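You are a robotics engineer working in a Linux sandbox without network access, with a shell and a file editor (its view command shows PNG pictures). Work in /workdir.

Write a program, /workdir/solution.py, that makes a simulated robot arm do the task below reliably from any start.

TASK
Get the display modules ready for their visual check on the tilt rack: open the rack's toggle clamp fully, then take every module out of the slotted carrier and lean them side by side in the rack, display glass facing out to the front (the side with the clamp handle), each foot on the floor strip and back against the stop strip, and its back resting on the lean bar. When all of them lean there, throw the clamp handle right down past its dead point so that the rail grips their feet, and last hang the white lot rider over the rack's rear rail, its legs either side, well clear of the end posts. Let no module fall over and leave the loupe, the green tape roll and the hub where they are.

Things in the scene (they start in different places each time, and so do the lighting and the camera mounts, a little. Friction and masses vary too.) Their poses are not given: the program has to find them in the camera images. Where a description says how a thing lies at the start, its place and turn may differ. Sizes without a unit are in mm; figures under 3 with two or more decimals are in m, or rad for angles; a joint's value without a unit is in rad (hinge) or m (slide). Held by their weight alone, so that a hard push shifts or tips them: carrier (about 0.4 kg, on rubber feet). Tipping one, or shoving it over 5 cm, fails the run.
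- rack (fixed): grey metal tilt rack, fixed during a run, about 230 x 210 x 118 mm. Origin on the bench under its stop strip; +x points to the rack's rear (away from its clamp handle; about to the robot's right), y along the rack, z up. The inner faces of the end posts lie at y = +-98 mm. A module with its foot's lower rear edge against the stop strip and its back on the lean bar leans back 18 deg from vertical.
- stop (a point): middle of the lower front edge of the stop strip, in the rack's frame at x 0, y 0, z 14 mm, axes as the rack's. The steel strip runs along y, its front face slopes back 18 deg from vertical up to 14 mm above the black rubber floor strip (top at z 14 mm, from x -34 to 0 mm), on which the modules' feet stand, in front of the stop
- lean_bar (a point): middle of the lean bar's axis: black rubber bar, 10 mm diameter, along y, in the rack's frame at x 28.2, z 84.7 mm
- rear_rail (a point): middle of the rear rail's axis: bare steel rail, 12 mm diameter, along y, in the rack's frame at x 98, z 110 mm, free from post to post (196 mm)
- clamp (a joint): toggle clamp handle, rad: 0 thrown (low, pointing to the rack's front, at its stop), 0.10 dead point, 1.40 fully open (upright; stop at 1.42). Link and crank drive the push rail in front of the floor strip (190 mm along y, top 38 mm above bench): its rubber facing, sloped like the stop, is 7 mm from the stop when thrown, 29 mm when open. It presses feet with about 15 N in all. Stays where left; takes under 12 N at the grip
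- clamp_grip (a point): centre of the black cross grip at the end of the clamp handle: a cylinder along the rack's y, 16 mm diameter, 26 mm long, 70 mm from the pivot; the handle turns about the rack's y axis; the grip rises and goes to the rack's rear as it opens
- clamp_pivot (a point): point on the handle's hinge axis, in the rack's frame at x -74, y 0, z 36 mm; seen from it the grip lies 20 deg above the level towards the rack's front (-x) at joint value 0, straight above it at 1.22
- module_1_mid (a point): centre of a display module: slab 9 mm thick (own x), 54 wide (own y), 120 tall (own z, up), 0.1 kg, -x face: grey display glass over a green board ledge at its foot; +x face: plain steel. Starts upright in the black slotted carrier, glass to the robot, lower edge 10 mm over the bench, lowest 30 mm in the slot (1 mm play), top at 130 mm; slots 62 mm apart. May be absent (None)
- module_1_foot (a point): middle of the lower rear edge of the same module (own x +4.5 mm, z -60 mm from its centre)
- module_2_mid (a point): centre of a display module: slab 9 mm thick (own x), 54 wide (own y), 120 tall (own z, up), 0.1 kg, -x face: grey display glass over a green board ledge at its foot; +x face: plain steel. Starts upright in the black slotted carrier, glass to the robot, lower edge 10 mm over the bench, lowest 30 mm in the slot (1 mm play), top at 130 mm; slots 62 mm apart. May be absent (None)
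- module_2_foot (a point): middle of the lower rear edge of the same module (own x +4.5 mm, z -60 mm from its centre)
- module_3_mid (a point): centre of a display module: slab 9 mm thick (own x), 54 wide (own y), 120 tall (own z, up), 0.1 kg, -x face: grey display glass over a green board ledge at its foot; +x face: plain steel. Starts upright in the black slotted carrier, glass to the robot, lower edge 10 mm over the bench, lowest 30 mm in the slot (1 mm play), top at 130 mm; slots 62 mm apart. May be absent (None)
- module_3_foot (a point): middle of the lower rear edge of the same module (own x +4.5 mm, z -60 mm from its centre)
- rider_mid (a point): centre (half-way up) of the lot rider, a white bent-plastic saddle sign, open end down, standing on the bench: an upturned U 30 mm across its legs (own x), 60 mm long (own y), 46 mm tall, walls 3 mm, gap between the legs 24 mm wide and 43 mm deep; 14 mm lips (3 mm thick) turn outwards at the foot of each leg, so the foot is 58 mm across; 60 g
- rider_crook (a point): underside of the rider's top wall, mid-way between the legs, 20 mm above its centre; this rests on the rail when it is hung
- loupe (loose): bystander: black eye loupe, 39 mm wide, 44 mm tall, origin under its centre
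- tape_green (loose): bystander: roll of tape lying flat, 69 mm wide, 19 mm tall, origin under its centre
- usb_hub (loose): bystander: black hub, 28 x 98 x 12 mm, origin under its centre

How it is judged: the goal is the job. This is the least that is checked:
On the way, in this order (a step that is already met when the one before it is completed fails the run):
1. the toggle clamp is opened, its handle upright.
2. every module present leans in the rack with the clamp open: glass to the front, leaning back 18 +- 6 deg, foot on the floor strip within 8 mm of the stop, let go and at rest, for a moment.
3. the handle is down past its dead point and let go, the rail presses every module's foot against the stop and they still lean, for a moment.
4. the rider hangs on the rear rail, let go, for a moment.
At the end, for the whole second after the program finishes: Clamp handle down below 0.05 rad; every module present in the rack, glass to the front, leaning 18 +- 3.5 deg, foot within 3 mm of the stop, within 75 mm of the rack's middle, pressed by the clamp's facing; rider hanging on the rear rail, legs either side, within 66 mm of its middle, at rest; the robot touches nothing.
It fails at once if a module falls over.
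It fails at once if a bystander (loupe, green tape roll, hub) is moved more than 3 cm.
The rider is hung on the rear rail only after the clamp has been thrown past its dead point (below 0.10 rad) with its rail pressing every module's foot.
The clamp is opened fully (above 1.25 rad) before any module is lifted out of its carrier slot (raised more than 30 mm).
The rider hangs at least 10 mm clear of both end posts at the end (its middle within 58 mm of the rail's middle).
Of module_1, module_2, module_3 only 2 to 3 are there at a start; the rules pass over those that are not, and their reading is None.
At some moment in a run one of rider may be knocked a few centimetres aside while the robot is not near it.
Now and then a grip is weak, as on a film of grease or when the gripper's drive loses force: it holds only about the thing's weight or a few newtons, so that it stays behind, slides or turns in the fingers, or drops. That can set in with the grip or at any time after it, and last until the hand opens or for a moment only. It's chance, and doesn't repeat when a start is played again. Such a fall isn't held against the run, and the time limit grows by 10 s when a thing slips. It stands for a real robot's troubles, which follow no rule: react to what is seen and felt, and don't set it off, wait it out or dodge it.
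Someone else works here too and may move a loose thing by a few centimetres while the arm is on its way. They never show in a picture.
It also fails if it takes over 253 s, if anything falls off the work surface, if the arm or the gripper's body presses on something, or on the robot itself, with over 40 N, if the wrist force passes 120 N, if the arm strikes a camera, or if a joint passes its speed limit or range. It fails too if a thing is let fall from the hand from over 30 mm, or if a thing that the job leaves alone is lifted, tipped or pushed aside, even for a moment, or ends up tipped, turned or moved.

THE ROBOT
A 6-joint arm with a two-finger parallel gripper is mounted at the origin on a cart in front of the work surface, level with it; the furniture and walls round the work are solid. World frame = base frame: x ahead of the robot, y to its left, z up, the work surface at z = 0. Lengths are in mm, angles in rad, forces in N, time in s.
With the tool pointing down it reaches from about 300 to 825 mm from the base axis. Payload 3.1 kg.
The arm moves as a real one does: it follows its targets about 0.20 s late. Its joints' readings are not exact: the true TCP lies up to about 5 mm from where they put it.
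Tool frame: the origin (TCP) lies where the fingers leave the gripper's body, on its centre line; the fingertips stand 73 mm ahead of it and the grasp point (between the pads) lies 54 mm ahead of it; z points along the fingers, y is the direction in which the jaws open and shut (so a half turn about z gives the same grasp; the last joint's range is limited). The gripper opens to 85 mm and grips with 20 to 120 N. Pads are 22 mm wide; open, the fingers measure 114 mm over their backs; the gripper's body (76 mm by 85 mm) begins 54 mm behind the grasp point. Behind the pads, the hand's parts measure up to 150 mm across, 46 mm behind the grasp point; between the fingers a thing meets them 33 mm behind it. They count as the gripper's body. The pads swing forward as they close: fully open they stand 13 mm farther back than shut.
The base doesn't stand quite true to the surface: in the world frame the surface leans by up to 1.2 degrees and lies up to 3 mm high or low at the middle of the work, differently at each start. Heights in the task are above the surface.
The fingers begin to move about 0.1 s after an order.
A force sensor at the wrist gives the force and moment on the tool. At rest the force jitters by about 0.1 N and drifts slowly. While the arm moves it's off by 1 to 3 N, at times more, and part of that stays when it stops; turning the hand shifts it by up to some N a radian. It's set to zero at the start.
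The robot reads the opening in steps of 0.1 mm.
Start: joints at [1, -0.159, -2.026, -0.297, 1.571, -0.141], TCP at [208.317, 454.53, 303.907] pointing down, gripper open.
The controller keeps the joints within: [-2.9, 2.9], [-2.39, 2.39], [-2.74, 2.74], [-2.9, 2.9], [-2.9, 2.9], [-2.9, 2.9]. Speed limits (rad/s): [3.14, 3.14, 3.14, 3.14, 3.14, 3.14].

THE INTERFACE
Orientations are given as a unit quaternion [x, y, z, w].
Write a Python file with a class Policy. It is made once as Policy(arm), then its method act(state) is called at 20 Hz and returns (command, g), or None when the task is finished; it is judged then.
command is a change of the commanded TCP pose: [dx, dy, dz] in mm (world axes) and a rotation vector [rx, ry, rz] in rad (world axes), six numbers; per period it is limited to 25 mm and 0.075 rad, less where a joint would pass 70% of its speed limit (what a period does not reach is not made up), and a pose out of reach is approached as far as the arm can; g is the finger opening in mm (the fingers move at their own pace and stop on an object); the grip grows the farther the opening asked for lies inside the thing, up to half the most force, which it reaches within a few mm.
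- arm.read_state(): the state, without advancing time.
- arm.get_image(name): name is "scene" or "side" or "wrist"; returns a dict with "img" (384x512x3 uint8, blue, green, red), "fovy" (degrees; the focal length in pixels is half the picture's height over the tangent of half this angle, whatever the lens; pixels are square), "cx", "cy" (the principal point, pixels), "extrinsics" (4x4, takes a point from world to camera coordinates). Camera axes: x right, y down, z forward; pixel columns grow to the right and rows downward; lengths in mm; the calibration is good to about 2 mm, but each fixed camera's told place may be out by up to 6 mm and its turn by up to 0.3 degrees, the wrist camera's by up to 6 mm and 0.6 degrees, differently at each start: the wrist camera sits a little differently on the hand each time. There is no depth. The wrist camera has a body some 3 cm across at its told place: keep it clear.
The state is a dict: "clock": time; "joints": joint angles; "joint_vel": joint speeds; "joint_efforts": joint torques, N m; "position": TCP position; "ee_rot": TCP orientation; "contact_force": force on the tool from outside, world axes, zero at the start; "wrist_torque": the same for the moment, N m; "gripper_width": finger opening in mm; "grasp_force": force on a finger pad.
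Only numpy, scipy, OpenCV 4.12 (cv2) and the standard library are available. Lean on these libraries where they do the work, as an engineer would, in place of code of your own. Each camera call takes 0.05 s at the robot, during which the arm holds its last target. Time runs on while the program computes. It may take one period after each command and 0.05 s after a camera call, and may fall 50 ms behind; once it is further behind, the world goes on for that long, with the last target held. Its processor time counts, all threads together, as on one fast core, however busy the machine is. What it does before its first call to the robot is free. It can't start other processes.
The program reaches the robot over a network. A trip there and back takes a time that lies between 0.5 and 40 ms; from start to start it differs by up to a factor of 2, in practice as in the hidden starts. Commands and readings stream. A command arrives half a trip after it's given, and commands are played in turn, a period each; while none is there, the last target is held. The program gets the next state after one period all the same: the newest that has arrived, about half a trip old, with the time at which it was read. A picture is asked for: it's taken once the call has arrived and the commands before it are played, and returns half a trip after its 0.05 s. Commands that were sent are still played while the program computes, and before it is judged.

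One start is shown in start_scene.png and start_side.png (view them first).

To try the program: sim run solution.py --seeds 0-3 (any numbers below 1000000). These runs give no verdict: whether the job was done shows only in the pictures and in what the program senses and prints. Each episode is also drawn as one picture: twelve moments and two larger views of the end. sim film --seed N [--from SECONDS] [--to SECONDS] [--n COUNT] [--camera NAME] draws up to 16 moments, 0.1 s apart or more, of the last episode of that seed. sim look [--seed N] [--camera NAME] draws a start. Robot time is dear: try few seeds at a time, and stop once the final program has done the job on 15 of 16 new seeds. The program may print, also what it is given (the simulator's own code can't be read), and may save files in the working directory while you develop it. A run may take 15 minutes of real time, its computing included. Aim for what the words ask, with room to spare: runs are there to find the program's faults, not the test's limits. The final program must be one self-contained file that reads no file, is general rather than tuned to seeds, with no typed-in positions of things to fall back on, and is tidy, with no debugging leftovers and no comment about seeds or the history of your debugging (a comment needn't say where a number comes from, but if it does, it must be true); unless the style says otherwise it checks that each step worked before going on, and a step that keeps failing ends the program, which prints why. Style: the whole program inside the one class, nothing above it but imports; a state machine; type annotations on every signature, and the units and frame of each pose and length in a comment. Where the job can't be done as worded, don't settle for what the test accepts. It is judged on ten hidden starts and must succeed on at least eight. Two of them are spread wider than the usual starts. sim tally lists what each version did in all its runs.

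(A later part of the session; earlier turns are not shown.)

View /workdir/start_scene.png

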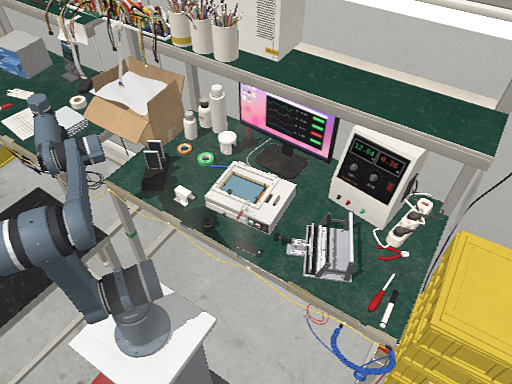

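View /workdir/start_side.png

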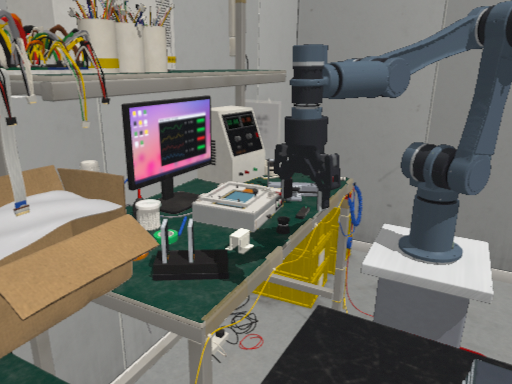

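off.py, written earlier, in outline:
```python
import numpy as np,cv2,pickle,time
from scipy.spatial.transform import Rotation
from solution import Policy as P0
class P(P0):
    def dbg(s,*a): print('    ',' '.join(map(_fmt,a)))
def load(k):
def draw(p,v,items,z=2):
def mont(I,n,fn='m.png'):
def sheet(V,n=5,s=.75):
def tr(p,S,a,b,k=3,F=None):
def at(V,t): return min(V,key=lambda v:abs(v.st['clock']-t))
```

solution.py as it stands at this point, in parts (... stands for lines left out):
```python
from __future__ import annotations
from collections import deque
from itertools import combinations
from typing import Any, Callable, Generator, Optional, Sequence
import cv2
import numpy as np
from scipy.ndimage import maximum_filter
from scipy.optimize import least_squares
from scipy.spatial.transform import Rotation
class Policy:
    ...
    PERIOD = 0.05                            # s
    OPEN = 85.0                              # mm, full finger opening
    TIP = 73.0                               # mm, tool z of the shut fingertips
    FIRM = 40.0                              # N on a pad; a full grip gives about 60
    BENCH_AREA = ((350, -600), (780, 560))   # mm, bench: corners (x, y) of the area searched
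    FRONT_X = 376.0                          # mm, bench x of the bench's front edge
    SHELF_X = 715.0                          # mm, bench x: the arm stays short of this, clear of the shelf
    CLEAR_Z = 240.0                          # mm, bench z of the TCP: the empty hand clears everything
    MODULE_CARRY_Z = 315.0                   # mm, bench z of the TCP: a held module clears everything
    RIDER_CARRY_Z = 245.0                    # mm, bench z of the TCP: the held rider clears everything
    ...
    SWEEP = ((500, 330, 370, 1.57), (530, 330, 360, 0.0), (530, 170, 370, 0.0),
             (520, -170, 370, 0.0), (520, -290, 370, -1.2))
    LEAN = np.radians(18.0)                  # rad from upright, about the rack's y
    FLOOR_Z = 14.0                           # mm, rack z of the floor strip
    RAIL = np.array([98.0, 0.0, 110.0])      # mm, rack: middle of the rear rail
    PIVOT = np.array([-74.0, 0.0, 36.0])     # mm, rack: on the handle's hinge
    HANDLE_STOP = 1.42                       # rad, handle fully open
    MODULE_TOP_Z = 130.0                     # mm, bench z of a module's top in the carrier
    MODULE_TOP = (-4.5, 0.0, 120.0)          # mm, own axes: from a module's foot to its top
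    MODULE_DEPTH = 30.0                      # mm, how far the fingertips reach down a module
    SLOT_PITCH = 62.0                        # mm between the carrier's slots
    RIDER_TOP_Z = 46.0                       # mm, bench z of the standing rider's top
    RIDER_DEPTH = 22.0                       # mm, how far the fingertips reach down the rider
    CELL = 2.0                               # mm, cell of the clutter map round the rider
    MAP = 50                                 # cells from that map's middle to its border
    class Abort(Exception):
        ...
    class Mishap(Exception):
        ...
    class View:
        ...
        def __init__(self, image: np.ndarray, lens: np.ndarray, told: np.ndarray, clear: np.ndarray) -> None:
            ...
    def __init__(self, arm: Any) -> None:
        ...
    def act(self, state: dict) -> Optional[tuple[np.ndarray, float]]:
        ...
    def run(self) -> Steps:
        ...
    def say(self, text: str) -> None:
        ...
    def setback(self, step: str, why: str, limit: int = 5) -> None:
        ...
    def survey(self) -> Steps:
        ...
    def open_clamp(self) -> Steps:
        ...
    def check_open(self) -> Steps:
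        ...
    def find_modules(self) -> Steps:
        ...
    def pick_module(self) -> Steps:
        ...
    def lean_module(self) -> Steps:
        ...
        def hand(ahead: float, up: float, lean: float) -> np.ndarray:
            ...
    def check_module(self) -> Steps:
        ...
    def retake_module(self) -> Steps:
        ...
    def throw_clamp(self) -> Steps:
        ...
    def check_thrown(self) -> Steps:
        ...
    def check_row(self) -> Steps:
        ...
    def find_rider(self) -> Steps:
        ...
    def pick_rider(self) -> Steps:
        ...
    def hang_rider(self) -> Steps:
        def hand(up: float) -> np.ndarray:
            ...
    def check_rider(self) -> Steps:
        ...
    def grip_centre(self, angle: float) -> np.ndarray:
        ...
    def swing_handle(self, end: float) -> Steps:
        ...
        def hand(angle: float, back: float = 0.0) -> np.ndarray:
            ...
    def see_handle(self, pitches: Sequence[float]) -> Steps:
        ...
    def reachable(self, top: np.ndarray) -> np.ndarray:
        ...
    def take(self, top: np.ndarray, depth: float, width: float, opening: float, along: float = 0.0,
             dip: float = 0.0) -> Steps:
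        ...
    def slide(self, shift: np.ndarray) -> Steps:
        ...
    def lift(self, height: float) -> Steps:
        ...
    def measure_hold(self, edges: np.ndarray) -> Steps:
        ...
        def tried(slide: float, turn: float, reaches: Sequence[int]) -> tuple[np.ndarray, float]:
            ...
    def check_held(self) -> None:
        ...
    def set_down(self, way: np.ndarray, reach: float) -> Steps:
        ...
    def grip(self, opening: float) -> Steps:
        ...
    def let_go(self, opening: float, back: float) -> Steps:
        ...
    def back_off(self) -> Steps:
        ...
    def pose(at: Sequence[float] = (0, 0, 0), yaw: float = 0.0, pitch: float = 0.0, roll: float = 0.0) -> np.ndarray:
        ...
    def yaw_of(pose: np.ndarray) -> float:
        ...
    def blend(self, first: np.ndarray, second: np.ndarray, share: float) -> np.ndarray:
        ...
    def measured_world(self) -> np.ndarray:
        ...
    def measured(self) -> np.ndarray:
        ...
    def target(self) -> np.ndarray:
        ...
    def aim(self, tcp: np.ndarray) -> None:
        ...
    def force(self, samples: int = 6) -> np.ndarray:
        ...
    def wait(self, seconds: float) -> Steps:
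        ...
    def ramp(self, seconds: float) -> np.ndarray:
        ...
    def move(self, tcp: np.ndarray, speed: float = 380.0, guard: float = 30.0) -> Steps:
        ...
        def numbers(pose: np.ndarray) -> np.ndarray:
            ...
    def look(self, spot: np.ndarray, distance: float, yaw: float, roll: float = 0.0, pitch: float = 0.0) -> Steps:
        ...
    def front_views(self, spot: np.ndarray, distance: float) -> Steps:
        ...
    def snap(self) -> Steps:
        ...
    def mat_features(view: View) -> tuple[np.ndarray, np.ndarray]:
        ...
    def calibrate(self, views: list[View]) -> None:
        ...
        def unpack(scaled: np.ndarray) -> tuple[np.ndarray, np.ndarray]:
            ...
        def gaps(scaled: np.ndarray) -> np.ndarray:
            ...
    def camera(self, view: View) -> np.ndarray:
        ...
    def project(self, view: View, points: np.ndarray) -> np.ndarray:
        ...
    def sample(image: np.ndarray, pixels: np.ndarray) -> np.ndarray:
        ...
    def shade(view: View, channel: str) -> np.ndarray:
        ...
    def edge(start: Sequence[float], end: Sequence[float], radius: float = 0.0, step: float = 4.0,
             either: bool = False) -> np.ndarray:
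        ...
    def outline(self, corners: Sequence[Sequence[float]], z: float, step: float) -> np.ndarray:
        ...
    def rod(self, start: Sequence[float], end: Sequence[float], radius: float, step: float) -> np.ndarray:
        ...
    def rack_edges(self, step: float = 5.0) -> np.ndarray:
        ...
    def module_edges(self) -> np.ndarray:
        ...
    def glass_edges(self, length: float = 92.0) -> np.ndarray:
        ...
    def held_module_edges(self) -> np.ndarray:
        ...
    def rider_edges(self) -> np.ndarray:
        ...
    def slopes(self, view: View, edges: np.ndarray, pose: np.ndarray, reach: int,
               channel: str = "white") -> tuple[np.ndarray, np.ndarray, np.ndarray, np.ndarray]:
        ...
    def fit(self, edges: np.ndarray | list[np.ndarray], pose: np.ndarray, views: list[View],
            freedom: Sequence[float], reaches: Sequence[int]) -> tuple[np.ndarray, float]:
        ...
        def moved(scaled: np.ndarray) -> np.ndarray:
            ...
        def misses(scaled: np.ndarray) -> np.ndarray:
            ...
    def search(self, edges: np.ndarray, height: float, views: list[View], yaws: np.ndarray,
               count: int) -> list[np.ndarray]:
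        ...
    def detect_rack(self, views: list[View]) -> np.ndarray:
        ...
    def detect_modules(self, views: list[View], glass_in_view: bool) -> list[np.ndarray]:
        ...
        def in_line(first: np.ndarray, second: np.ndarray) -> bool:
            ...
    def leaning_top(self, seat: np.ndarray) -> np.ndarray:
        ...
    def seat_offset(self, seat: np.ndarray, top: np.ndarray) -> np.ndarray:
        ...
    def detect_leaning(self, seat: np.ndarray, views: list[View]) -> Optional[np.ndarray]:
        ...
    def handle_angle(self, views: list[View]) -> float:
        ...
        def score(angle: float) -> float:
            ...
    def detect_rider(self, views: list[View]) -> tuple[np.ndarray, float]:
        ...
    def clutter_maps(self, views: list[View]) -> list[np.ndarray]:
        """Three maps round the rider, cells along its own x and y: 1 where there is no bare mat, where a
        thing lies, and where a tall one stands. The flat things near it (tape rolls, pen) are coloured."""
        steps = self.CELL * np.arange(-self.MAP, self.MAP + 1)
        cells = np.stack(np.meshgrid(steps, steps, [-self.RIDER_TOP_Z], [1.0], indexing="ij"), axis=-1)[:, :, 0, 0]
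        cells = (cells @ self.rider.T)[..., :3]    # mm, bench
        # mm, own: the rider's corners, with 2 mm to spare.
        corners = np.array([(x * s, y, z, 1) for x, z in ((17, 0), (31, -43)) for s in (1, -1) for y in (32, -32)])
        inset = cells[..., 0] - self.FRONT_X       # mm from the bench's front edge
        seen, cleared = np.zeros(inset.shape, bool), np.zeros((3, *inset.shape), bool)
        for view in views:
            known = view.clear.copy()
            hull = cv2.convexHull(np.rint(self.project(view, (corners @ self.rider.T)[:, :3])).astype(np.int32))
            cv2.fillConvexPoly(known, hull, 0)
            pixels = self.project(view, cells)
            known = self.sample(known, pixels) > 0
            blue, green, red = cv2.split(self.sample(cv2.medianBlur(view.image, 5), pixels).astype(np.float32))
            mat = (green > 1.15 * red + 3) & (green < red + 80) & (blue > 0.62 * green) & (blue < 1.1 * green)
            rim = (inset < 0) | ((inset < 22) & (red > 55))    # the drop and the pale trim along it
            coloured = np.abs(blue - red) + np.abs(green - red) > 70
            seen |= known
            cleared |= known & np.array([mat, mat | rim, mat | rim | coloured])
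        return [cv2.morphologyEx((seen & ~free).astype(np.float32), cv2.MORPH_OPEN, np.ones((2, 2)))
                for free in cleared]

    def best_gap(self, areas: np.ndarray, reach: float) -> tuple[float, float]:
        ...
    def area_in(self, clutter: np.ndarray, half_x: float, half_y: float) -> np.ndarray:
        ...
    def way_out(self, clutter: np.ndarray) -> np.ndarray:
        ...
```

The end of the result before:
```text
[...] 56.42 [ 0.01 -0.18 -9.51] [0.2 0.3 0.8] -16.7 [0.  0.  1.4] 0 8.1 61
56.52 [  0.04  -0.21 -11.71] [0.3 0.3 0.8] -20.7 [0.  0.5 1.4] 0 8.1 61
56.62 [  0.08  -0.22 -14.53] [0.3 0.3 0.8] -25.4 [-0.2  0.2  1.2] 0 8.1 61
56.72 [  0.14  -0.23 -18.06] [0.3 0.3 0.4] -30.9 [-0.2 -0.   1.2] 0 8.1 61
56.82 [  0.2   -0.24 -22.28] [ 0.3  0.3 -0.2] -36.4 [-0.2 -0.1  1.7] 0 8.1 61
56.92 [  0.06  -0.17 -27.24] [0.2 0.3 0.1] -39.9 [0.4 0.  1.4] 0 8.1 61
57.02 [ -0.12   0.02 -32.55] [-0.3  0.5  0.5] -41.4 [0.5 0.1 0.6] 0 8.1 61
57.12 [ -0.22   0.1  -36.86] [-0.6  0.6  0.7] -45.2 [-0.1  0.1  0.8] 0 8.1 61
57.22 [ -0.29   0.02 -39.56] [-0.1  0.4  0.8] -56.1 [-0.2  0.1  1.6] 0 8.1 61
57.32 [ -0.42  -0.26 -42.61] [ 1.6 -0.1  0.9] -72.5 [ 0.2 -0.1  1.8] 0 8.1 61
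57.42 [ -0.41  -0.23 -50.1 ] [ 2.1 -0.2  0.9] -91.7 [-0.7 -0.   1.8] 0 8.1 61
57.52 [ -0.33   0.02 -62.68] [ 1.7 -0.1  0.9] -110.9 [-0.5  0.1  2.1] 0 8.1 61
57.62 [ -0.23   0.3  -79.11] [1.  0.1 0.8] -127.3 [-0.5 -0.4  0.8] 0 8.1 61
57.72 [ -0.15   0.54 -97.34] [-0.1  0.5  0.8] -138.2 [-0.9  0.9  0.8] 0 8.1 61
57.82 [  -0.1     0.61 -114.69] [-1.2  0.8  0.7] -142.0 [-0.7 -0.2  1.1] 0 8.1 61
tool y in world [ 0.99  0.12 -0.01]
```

```bash
cd /workdir && sim tally | tail -2; cat > t10.py <<'E'
from off import *
p,V,S,says=load(26)
I=[]
for t,r in ((142.9,(601.6,333.4,-142.)),(154.9,(619.9,333.4,-141.9)),(166.6,(634.1,339,-141.7))):
    vs=[v for v in V if t-4.2<v.st['clock']<t+.05][-3:]
    p.rider=p.pose((r[0],r[1],46),np.radians(r[2]))
    m=p.clutter_maps(vs)
    print(p.best_gap(p.area_in(m[2],44,14)[p.MAP],16.),p.best_gap(p.area_in(m[2],14,50)[:,p.MAP],10.),p.area_in(m[1],35,36)[50,50],p.way_out(m[0]))
    im=cv2.resize((np.dstack(m)*255).astype(np.uint8),(512,384+128),interpolation=0)
    cv2.rectangle(im,(256-76,256-73),(256+76,256+73),(0,0,255))
    I+= [cv2.resize(im,(512,384))]+[cv2.convertScaleAbs(v.image,alpha=2) for v in vs]
mont(I,4)
tr(p,S,169.5,176.5,4,p.rider)
E
python3 t10.py
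```

View /workdir/m.png

```text
version 11, dev.py: 1 runs, on seeds 104; peak wrist force 39 N, highest fall 0 mm, largest shift of a thing to be left alone 4 mm
The program as it stands hasn't run.
(132.0, 16.0) (0.0, 0.0) 244.0 [22.46 -2.76  0.  ]
(52.0, 16.0) (0.0, 0.0) 120.0 [17.53  3.58  0.  ]
(164.0, 16.0) (0.0, 0.0) 284.0 [ 22.89 -35.44   0.  ]
169.57 [ 0.2 16.6 75.9] [ 0.1  0.6 11.3] [ 2.3 -0.7  0.1] [0.   0.   0.03] 41 40.9 0.0
169.77 [ 0.3 16.7 67.4] [0.2 0.7 9.6] [ 1.8 -0.9  0.3] [0.01 0.   0.01] 41 40.9 0.0
169.97 [ 0.3 16.8 60.1] [0.3 0.8 7. ] [ 2.4 -0.6  0.3] [ 0.   -0.01  0.03] 41 40.9 0.0
170.17 [ 0.4 16.9 54.7] [0.3 0.9 3.7] [ 2.3 -0.6  0.1] [ 0.01 -0.02  0.04] 41 40.9 0.0
170.37 [ 0.4 16.9 51.8] [0.3 0.9 0.8] [ 2.4 -0.4  0.1] [-0.01 -0.01  0.02] 41 40.9 0.0
170.57 [ 0.3 17.  51.1] [0.3 1.  0.1] [ 2.1 -0.6  0.4] [-0.   -0.01  0.02] 41 40.9 0.0
170.77 [ 0.3 17.  51. ] [ 0.3  0.9 -0. ] [ 2.2 -0.6  0.3] [ 0.   -0.01  0.02] 0 40.9 0.0
170.97 [ 0.1 16.5 51.2] [0.  0.5 0.2] [ 2.1 -0.1  2.8] [ 0.01 -0.13  0.04] 0 28.7 64.1
171.17 [ 0.  16.4 51.2] [-0.1 -0.1  0.2] [ 2.2 -0.1  1.5] [ 0.02 -0.07  0.03] 0 28.7 63.7
171.37 [ 0.  16.4 51.2] [-0.2 -2.1  0.1] [ 2.2 -0.2  1.3] [ 0.02 -0.05  0.04] 0 28.7 63.7
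171.57 [ 0.  16.4 51.2] [-0.6 -5.5 -0.2] [ 3.3 -0.5  3.2] [-0.05 -0.32  0.04] 0 28.7 64.0
171.77 [ 0.3 18.2 51.2] [-0.8 -8.3 -0.4] [ 1.5 -1.8  5. ] [-0.27 -0.04 -0.  ] 0 28.7 64.1
171.97 [ 1.2 23.1 51.2] [-0.3 -8.8 -0.8] [ 1.4 -2.8  6.7] [-0.35  0.02 -0.01] 0 28.7 64.5
172.17 [ 2.  28.3 51.2] [-0.1 -9.5 -1.1] [ 2.1 -2.3  6.7] [-0.38 -0.03  0.02] 0 28.7 64.4
172.37 [ 2.7 33.8 51.2] [ 0.  -9.7 -1.4] [ 2.  -2.3  6.3] [-0.33  0.    0.02] 0 28.7 64.4
172.57 [ 3.4 39.6 51.2] [ 0.2 -9.1 -1.7] [ 2.2 -2.   6.1] [-0.28  0.03  0.02] 0 28.7 64.3
172.77 [ 4.1 45.2 51.2] [ 0.5 -7.9 -2. ] [ 0.9 -4.2  4. ] [-0.38  0.16  0.03] 0 28.7 64.0
172.97 [ 4.6 50.1 51.3] [ 0.7 -6.1 -2.1] [ 2.3 -2.5  3.8] [-0.25  0.06  0.05] 0 28.7 64.2
173.17 [ 4.9 54.7 51.4] [ 0.8 -3.1 -2.1] [ 2.3 -0.9  1.3] [-0.04  0.02  0.03] 0 28.7 63.7
173.37 [ 4.9 57.3 51.8] [ 0.8 -0.7 -1.7] [ 2.1 -0.5 -0.5] [ 0.02 -0.02  0.03] 0 28.7 63.5
173.57 [ 4.5 58.  52.6] [ 0.4 -0.  -0.9] [ 2.1 -0.7 -0.5] [ 0.01 -0.02  0.02] 0 28.7 63.5
173.77 [ 4.4 58.  52.8] [ 0.3  0.  -1.8] [ 2.1 -0.7 -0.5] [ 0.02 -0.    0.03] 0 28.7 63.5
173.97 [ 4.5 58.1 52.6] [ 0.4  0.1 -3.6] [ 2.2 -0.7 -0.3] [ 0.02 -0.01  0.03] 0 28.7 63.5
174.17 [ 4.8 58.  52.2] [ 0.7  0.  -6.4] [ 2.1 -0.5 -0.3] [ 0.02 -0.01  0.02] 0 28.7 63.5
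174.37 [ 4.8 58.  54.8] [ 0.8 -0.  -6.9] [ 2.5 -0.3 -0.4] [ 0.01 -0.01  0.03] 0 28.7 63.5
174.57 [ 4.3 58.1 59.8] [ 0.2  0.1 -5.8] [ 2.2 -0.5 -0.5] [ 0.01 -0.    0.03] 0 28.7 63.5
174.77 [ 4.2 58.  63.8] [ 0.2  0.  -8.3] [ 2.5 -0.2 -0.7] [ 0.02 -0.01  0.03] 0 28.7 63.5
174.97 [ 4.3 58.3 69.7] [  0.2   0.3 -11.9] [ 2.1 -0.5 -0.6] [ 0.02 -0.01  0.02] 0 28.7 63.5
175.17 [ 4.3 58.5 78.2] [  0.2   0.5 -13.7] [ 2.  -0.5 -0.9] [0.01 0.01 0.03] 0 28.7 63.5
175.37 [ 4.1 58.4 88.5] [ 0.   0.4 -7.6] [ 2.2 -0.2 -0.2] [ 0.03 -0.    0.03] 0 28.7 63.5
175.57 [ 4.4 58.2 94.3] [  0.3   0.2 -25.1] [ 2.2 -0.4 -1. ] [ 0.01 -0.01  0.03] 0 28.7 63.5
175.77 [  4.3  58.  110.9] [  0.2  -0.  -31.9] [ 1.7 -0.4 -0.6] [ 0.02 -0.    0.03] 0 28.7 63.5
175.97 [  3.7  58.5 136. ] [ -0.7   0.7 -17.4] [ 2.2 -0.9 -0.1] [ 0.02 -0.01  0.02] 0 28.7 63.5
176.17 [  4.8  58.2 147.5] [ -0.3   1.  -35.4] [ 2.4 -0.7 -1.1] [ 0.01 -0.02  0.02] 0 28.7 63.5
176.37 [  4.8  57.8 173. ] [ -0.7   0.9 -26. ] [ 2.6 -0.6 -0.6] [ 0.02 -0.01  0.03] 0 28.7 63.5
```

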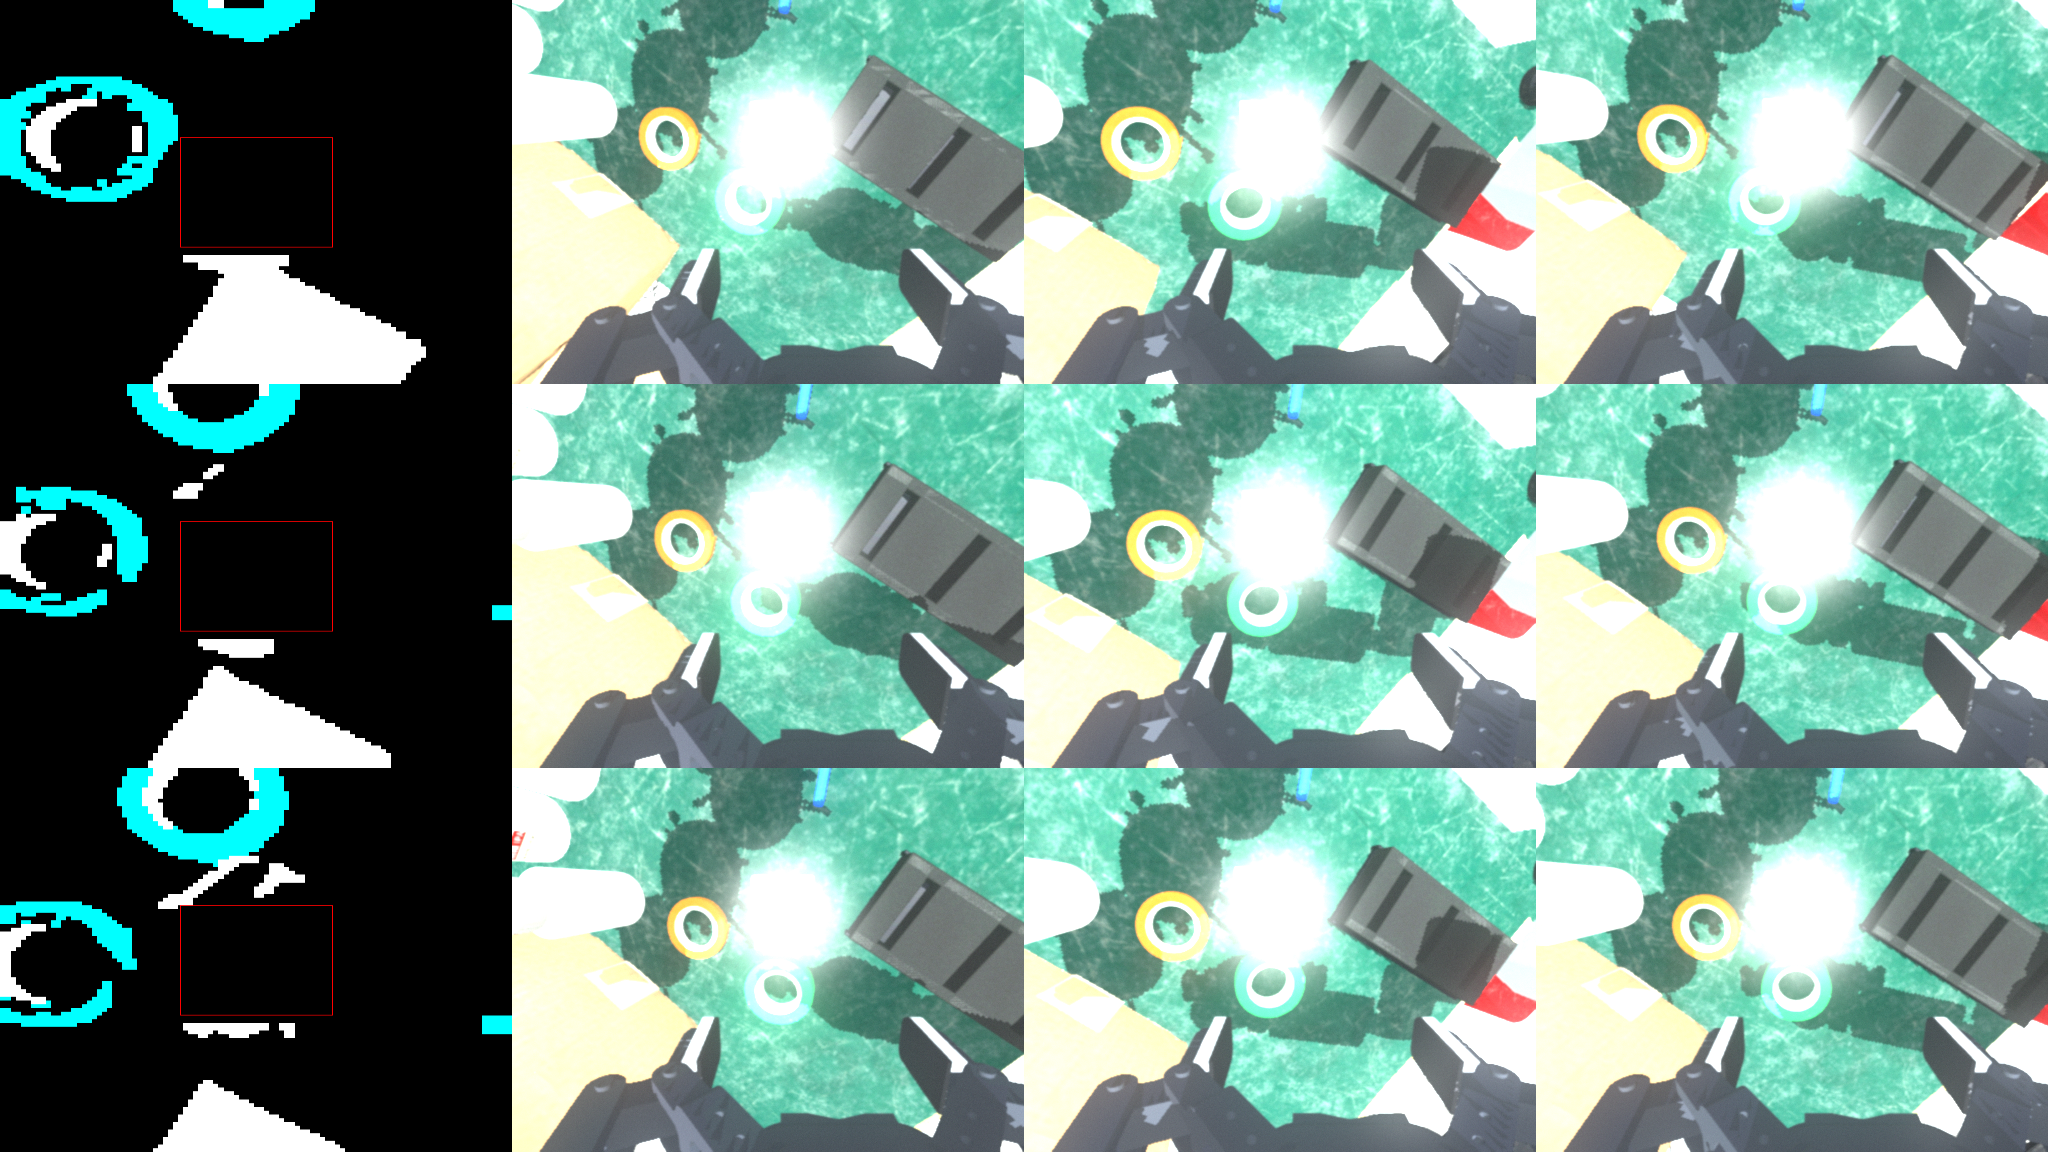

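```bash
cd /workdir && cat t3.py; cat > t11.py <<'E'
from off import *
I=[]
for k,t in ((26,142.9),(26,166.6),(22,None),(23,None),(24,None),(25,None),(17,None),(18,None)):
    p,V,S,says=load(k)
    if t is None:
        t=[s[1] for s in says if s[2]=='pick rider']
        if not t: continue
        t=t[0]+4.5
    v=at(V,t);im=cv2.medianBlur(v.image,5).astype(float);b,g,r=cv2.split(im)
    d=np.clip((g-r)*8+40,0,255).astype(np.uint8)
    old=(g>1.15*r+3);new=g>r+np.minimum(.15*r+3,10)
    o=v.image.copy();o[new&~old]=(0,0,255)
    I+=[v.image[40:260,120:420],cv2.applyColorMap(d,cv2.COLORMAP_JET)[40:260,120:420],o[40:260,120:420]]
    if k==26: print(im[125,225:350:3].astype(int).T)
mont(I,6)
E
python3 t11.py
```

View /workdir/m.png

```text
from off import *
import sys
I=[]
for k,n in eval(sys.argv[1]):
    p,V,S,Y=load(k);t=[y[1] for y in Y if y[2]=='pick rider'][n]
    W=[v for v in V if v.st['clock']>t][:3]
    p.rider=r=p.reachable(p.detect_rider(W)[0])
    c0,c,tl=p.clutter_maps(W);d=p.way_out(c0);M=p.MAP
    print(k,'A',p.best_gap(p.area_in(tl,44,14)[M],16),'B',p.best_gap(p.area_in(tl,14,50)[:,M],10),'ring',p.area_in(c,35,36)[M,M],d)
    steps=np.arange(-100,101,.5);cells=np.stack(np.meshgrid(steps,steps,[-46.],[1.],indexing='ij'),-1)[:,:,0,0]
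    im=p.sample(W[2].image,p.project(W[2],(cells@r.T)[...,:3]))[:400,:400].copy()
    for m,col in ((c,(0,0,255)),(tl,(255,0,255))):
      cs,_=cv2.findContours(cv2.resize(m,(400,400),interpolation=0).astype('u1'),cv2.RETR_LIST,1);cv2.drawContours(im,cs,-1,col)
    q=r[:3,:2].T@d*2;cv2.rectangle(im,(int(200+q[1]-60),int(200+q[0]-58)),(int(200+q[1]+60),int(200+q[0]+58)),(0,255,255));cv2.putText(im,str(k),(5,20),0,.6,(255,0,255),2)
    I.append(im)
mont(I,5)
[[157 255 255 255 255 255 255 255 255 255 255 255 255 255 255 255 255 255 255 255 255 255 193 178 172 165 145 137 135 133 128 122 116 109 104  98  93  91  97  95  60
   55]
 [168 255 255 255 255 255 255 255 255 255 255 255 255 255 255 255 255 255 255 255 255 255 199 187 181 172 146 139 136 135 129 124 116 110 106  99  94  92  94  91  61
   55]
 [140 255 255 255 255 255 255 255 255 255 255 255 255 255 255 255 255 255 255 255 255 255 180 167 159 152 143 136 134 132 126 120 114 107 102  96  91  89  91  88  57
   53]]
[[162 182 255 255 255 255 255 255 255 255 255 255 255 255 255 255 255 255 255 255 255 255 255 190 185 183 177 164 156 151 149 147 137 128 121 118 110 105 100  99  85
   57]
 [171 189 255 255 255 255 255 255 255 255 255 255 255 255 255 255 255 255 255 255 255 255 255 198 194 192 186 174 166 163 160 158 149 141 134 131 124 118 114 113  96
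   58]
 [145 169 255 255 255 255 255 255 255 255 255 255 255 255 255 255 255 255 255 255 255 255 255 177 171 170 162 146 134 131 128 126 115 103  95  91  81  74  67  65  57
   51]]
```

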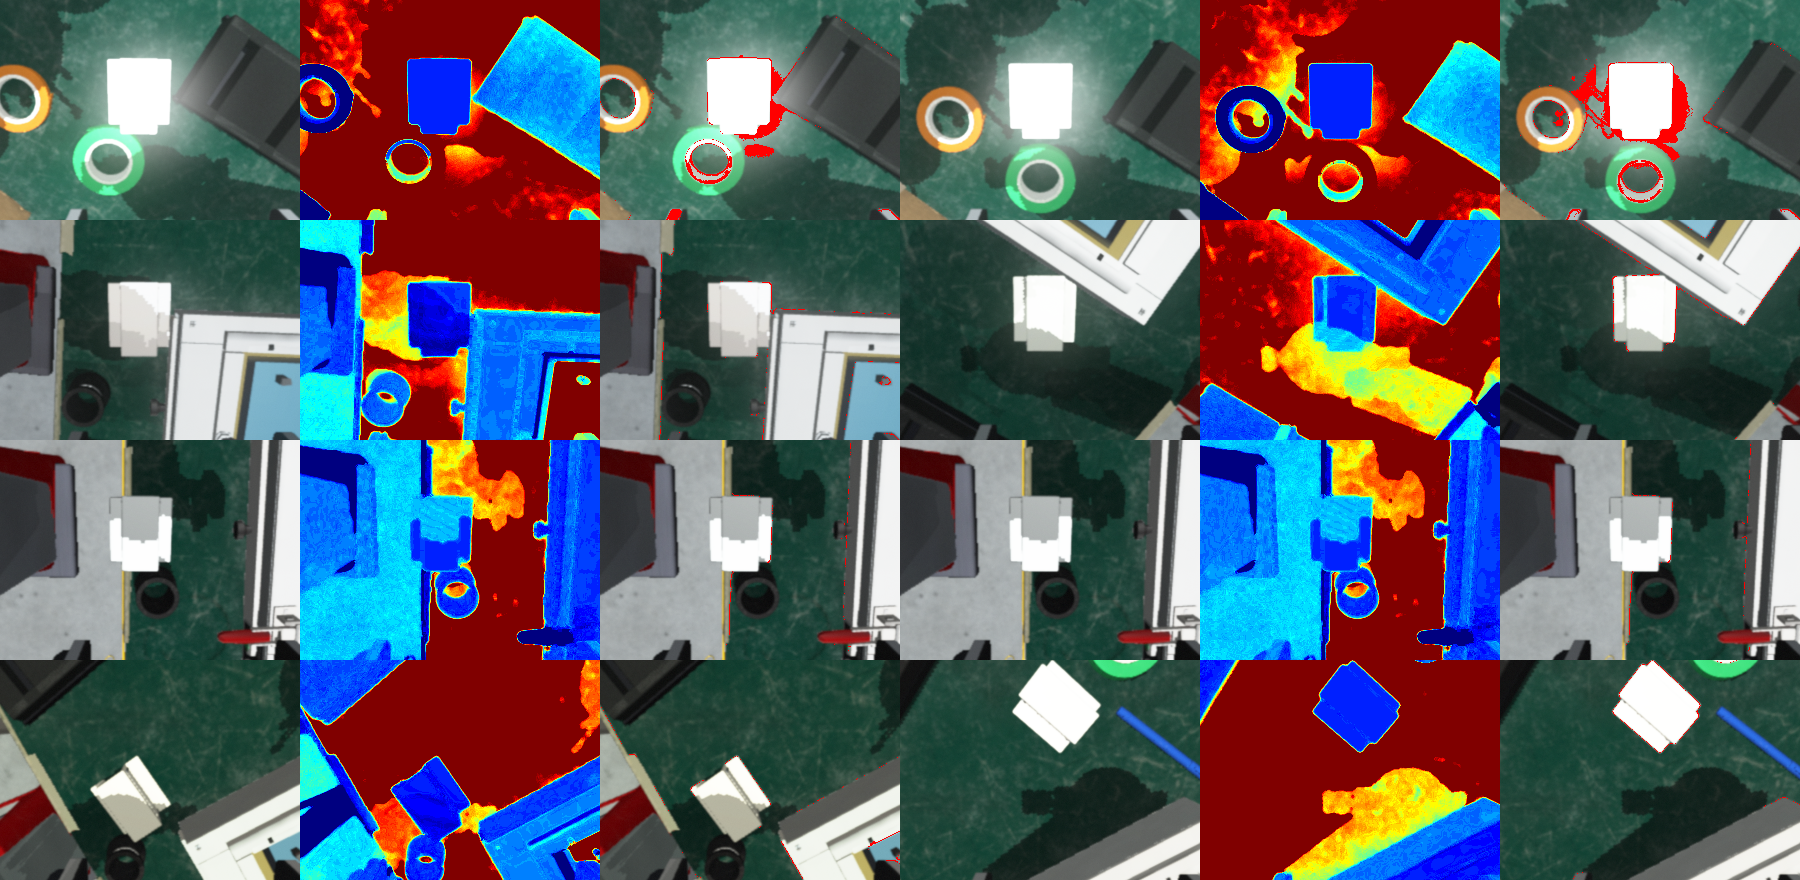

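```bash
cd /workdir && python3 - <<'E'
s=open('solution.py').read()
a='''            mat = (green > 1.15 * red + 3) & (green < red + 80) & (blue > 0.62 * green) & (blue < 1.1 * green)
'''
b='''            least = np.minimum(0.15 * red + 3, 12)    # glare round the white rider pales the mat
            mat = (green > red + least) & (green < red + 80) & (blue > 0.62 * green) & (blue < 1.1 * green)
'''
assert a in s
open('solution.py','w').write(s.replace(a,b))
E
L=$(python3 -c "
from off import *
o=[]
for k in range(5,26):
    p,V,S,Y=load(k);t=[y[1] for y in Y if y[2]=='pick rider']
    if t and len([v for v in V if t[0]<v.st['clock']<t[0]+6])>=3:o.append((k,0))
print(o+[(26,0),(26,1),(26,2)])"); python3 t3.py "$L"; python3 - <<'E'
from off import *
for k in range(1,27):
    p,V,S,Y=load(k);im=cv2.medianBlur(V[2].image,5)[:232].astype(float);b,g,r=cv2.split(im);m=(r>150)&(g<250)&(abs(b-r)<30)
    print(k,m.sum(),np.percentile((g-r)[m],[50,90]) if m.any() else '',end=' | ')
E
```

View /workdir/m.png

```text
5 A (0.0, 0.0) B (0.0, 0.0) ring 0.0 [0. 0. 0.]
7 A (0.0, 0.0) B (0.0, 0.0) ring 12.0 [ -9.88 -30.7    0.  ]
8 A (0.0, 0.0) B (0.0, 0.0) ring 0.0 [0. 0. 0.]
9 A (0.0, 0.0) B (48.0, 10.0) ring 36.0 [-2.28 16.93  0.  ]
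10 A (0.0, 0.0) B (0.0, 0.0) ring 104.0 [ -0.21 -21.54   0.  ]
11 A (0.0, 0.0) B (20.0, 0.0) ring 0.0 [-1.   -4.36  0.  ]
13 A (0.0, 0.0) B (240.0, 0.0) ring 64.0 [-3.36 13.74  0.  ]
14 A (0.0, 0.0) B (284.0, 0.0) ring 0.0 [-1.81  8.04  0.  ]
15 A (64.0, 16.0) B (0.0, 0.0) ring 180.0 [-18.53   4.06   0.  ]
17 A (0.0, 0.0) B (0.0, 0.0) ring 92.0 [-3.03 19.77  0.  ]
18 A (0.0, 0.0) B (0.0, 0.0) ring 0.0 [-0.8   1.83  0.  ]
19 A (0.0, 0.0) B (0.0, 0.0) ring 64.0 [-15.3   -4.68   0.  ]
21 A (0.0, 0.0) B (0.0, 0.0) ring 0.0 [23.99  0.52  0.  ]
22 A (64.0, 16.0) B (0.0, 0.0) ring 188.0 [-18.97   8.01   0.  ]
23 A (0.0, 0.0) B (92.0, -10.0) ring 92.0 [ 6.22 19.01  0.  ]
24 A (0.0, 0.0) B (64.0, -10.0) ring 12.0 [41.88 12.42  0.  ]
25 A (0.0, 0.0) B (60.0, -10.0) ring 12.0 [41.89 12.39  0.  ]
26 A (52.0, 16.0) B (0.0, 0.0) ring 100.0 [20.88 -4.02  0.  ]
26 A (0.0, 0.0) B (0.0, 0.0) ring 0.0 [ 2.47 -3.15  0.  ]
26 A (0.0, 0.0) B (0.0, 0.0) ring 24.0 [0. 0. 0.]
1 25772 [3. 5.] | 2 25683 [1. 2.] | 3 25624 [1. 2.] | 4 26851 [2. 4.] | 5 25830 [2. 3.] | 6 25772 [3. 5.] | 7 26045 [3. 4.] | 8 27189 [0. 1.] | 9 28072 [1. 4.] | 10 27523 [0. 2.] | 11 28707 [-1.  2.] | 12 26483 [2. 3.] | 13 27514 [0. 1.] | 14 26096 [2. 3.] | 15 26249 [2. 4.] | 16 26849 [2. 5.] | 17 26391 [3. 4.] | 18 25736 [-1.  0.] | 19 27074 [2. 4.] | 20 25685 [1. 3.] | 21 25620 [1. 3.] | 22 26271 [2. 4.] | 23 26816 [2. 5.] | 24 26267 [1. 2.] | 25 26267 [1. 2.] | 26 25407 [2. 4.] |
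```

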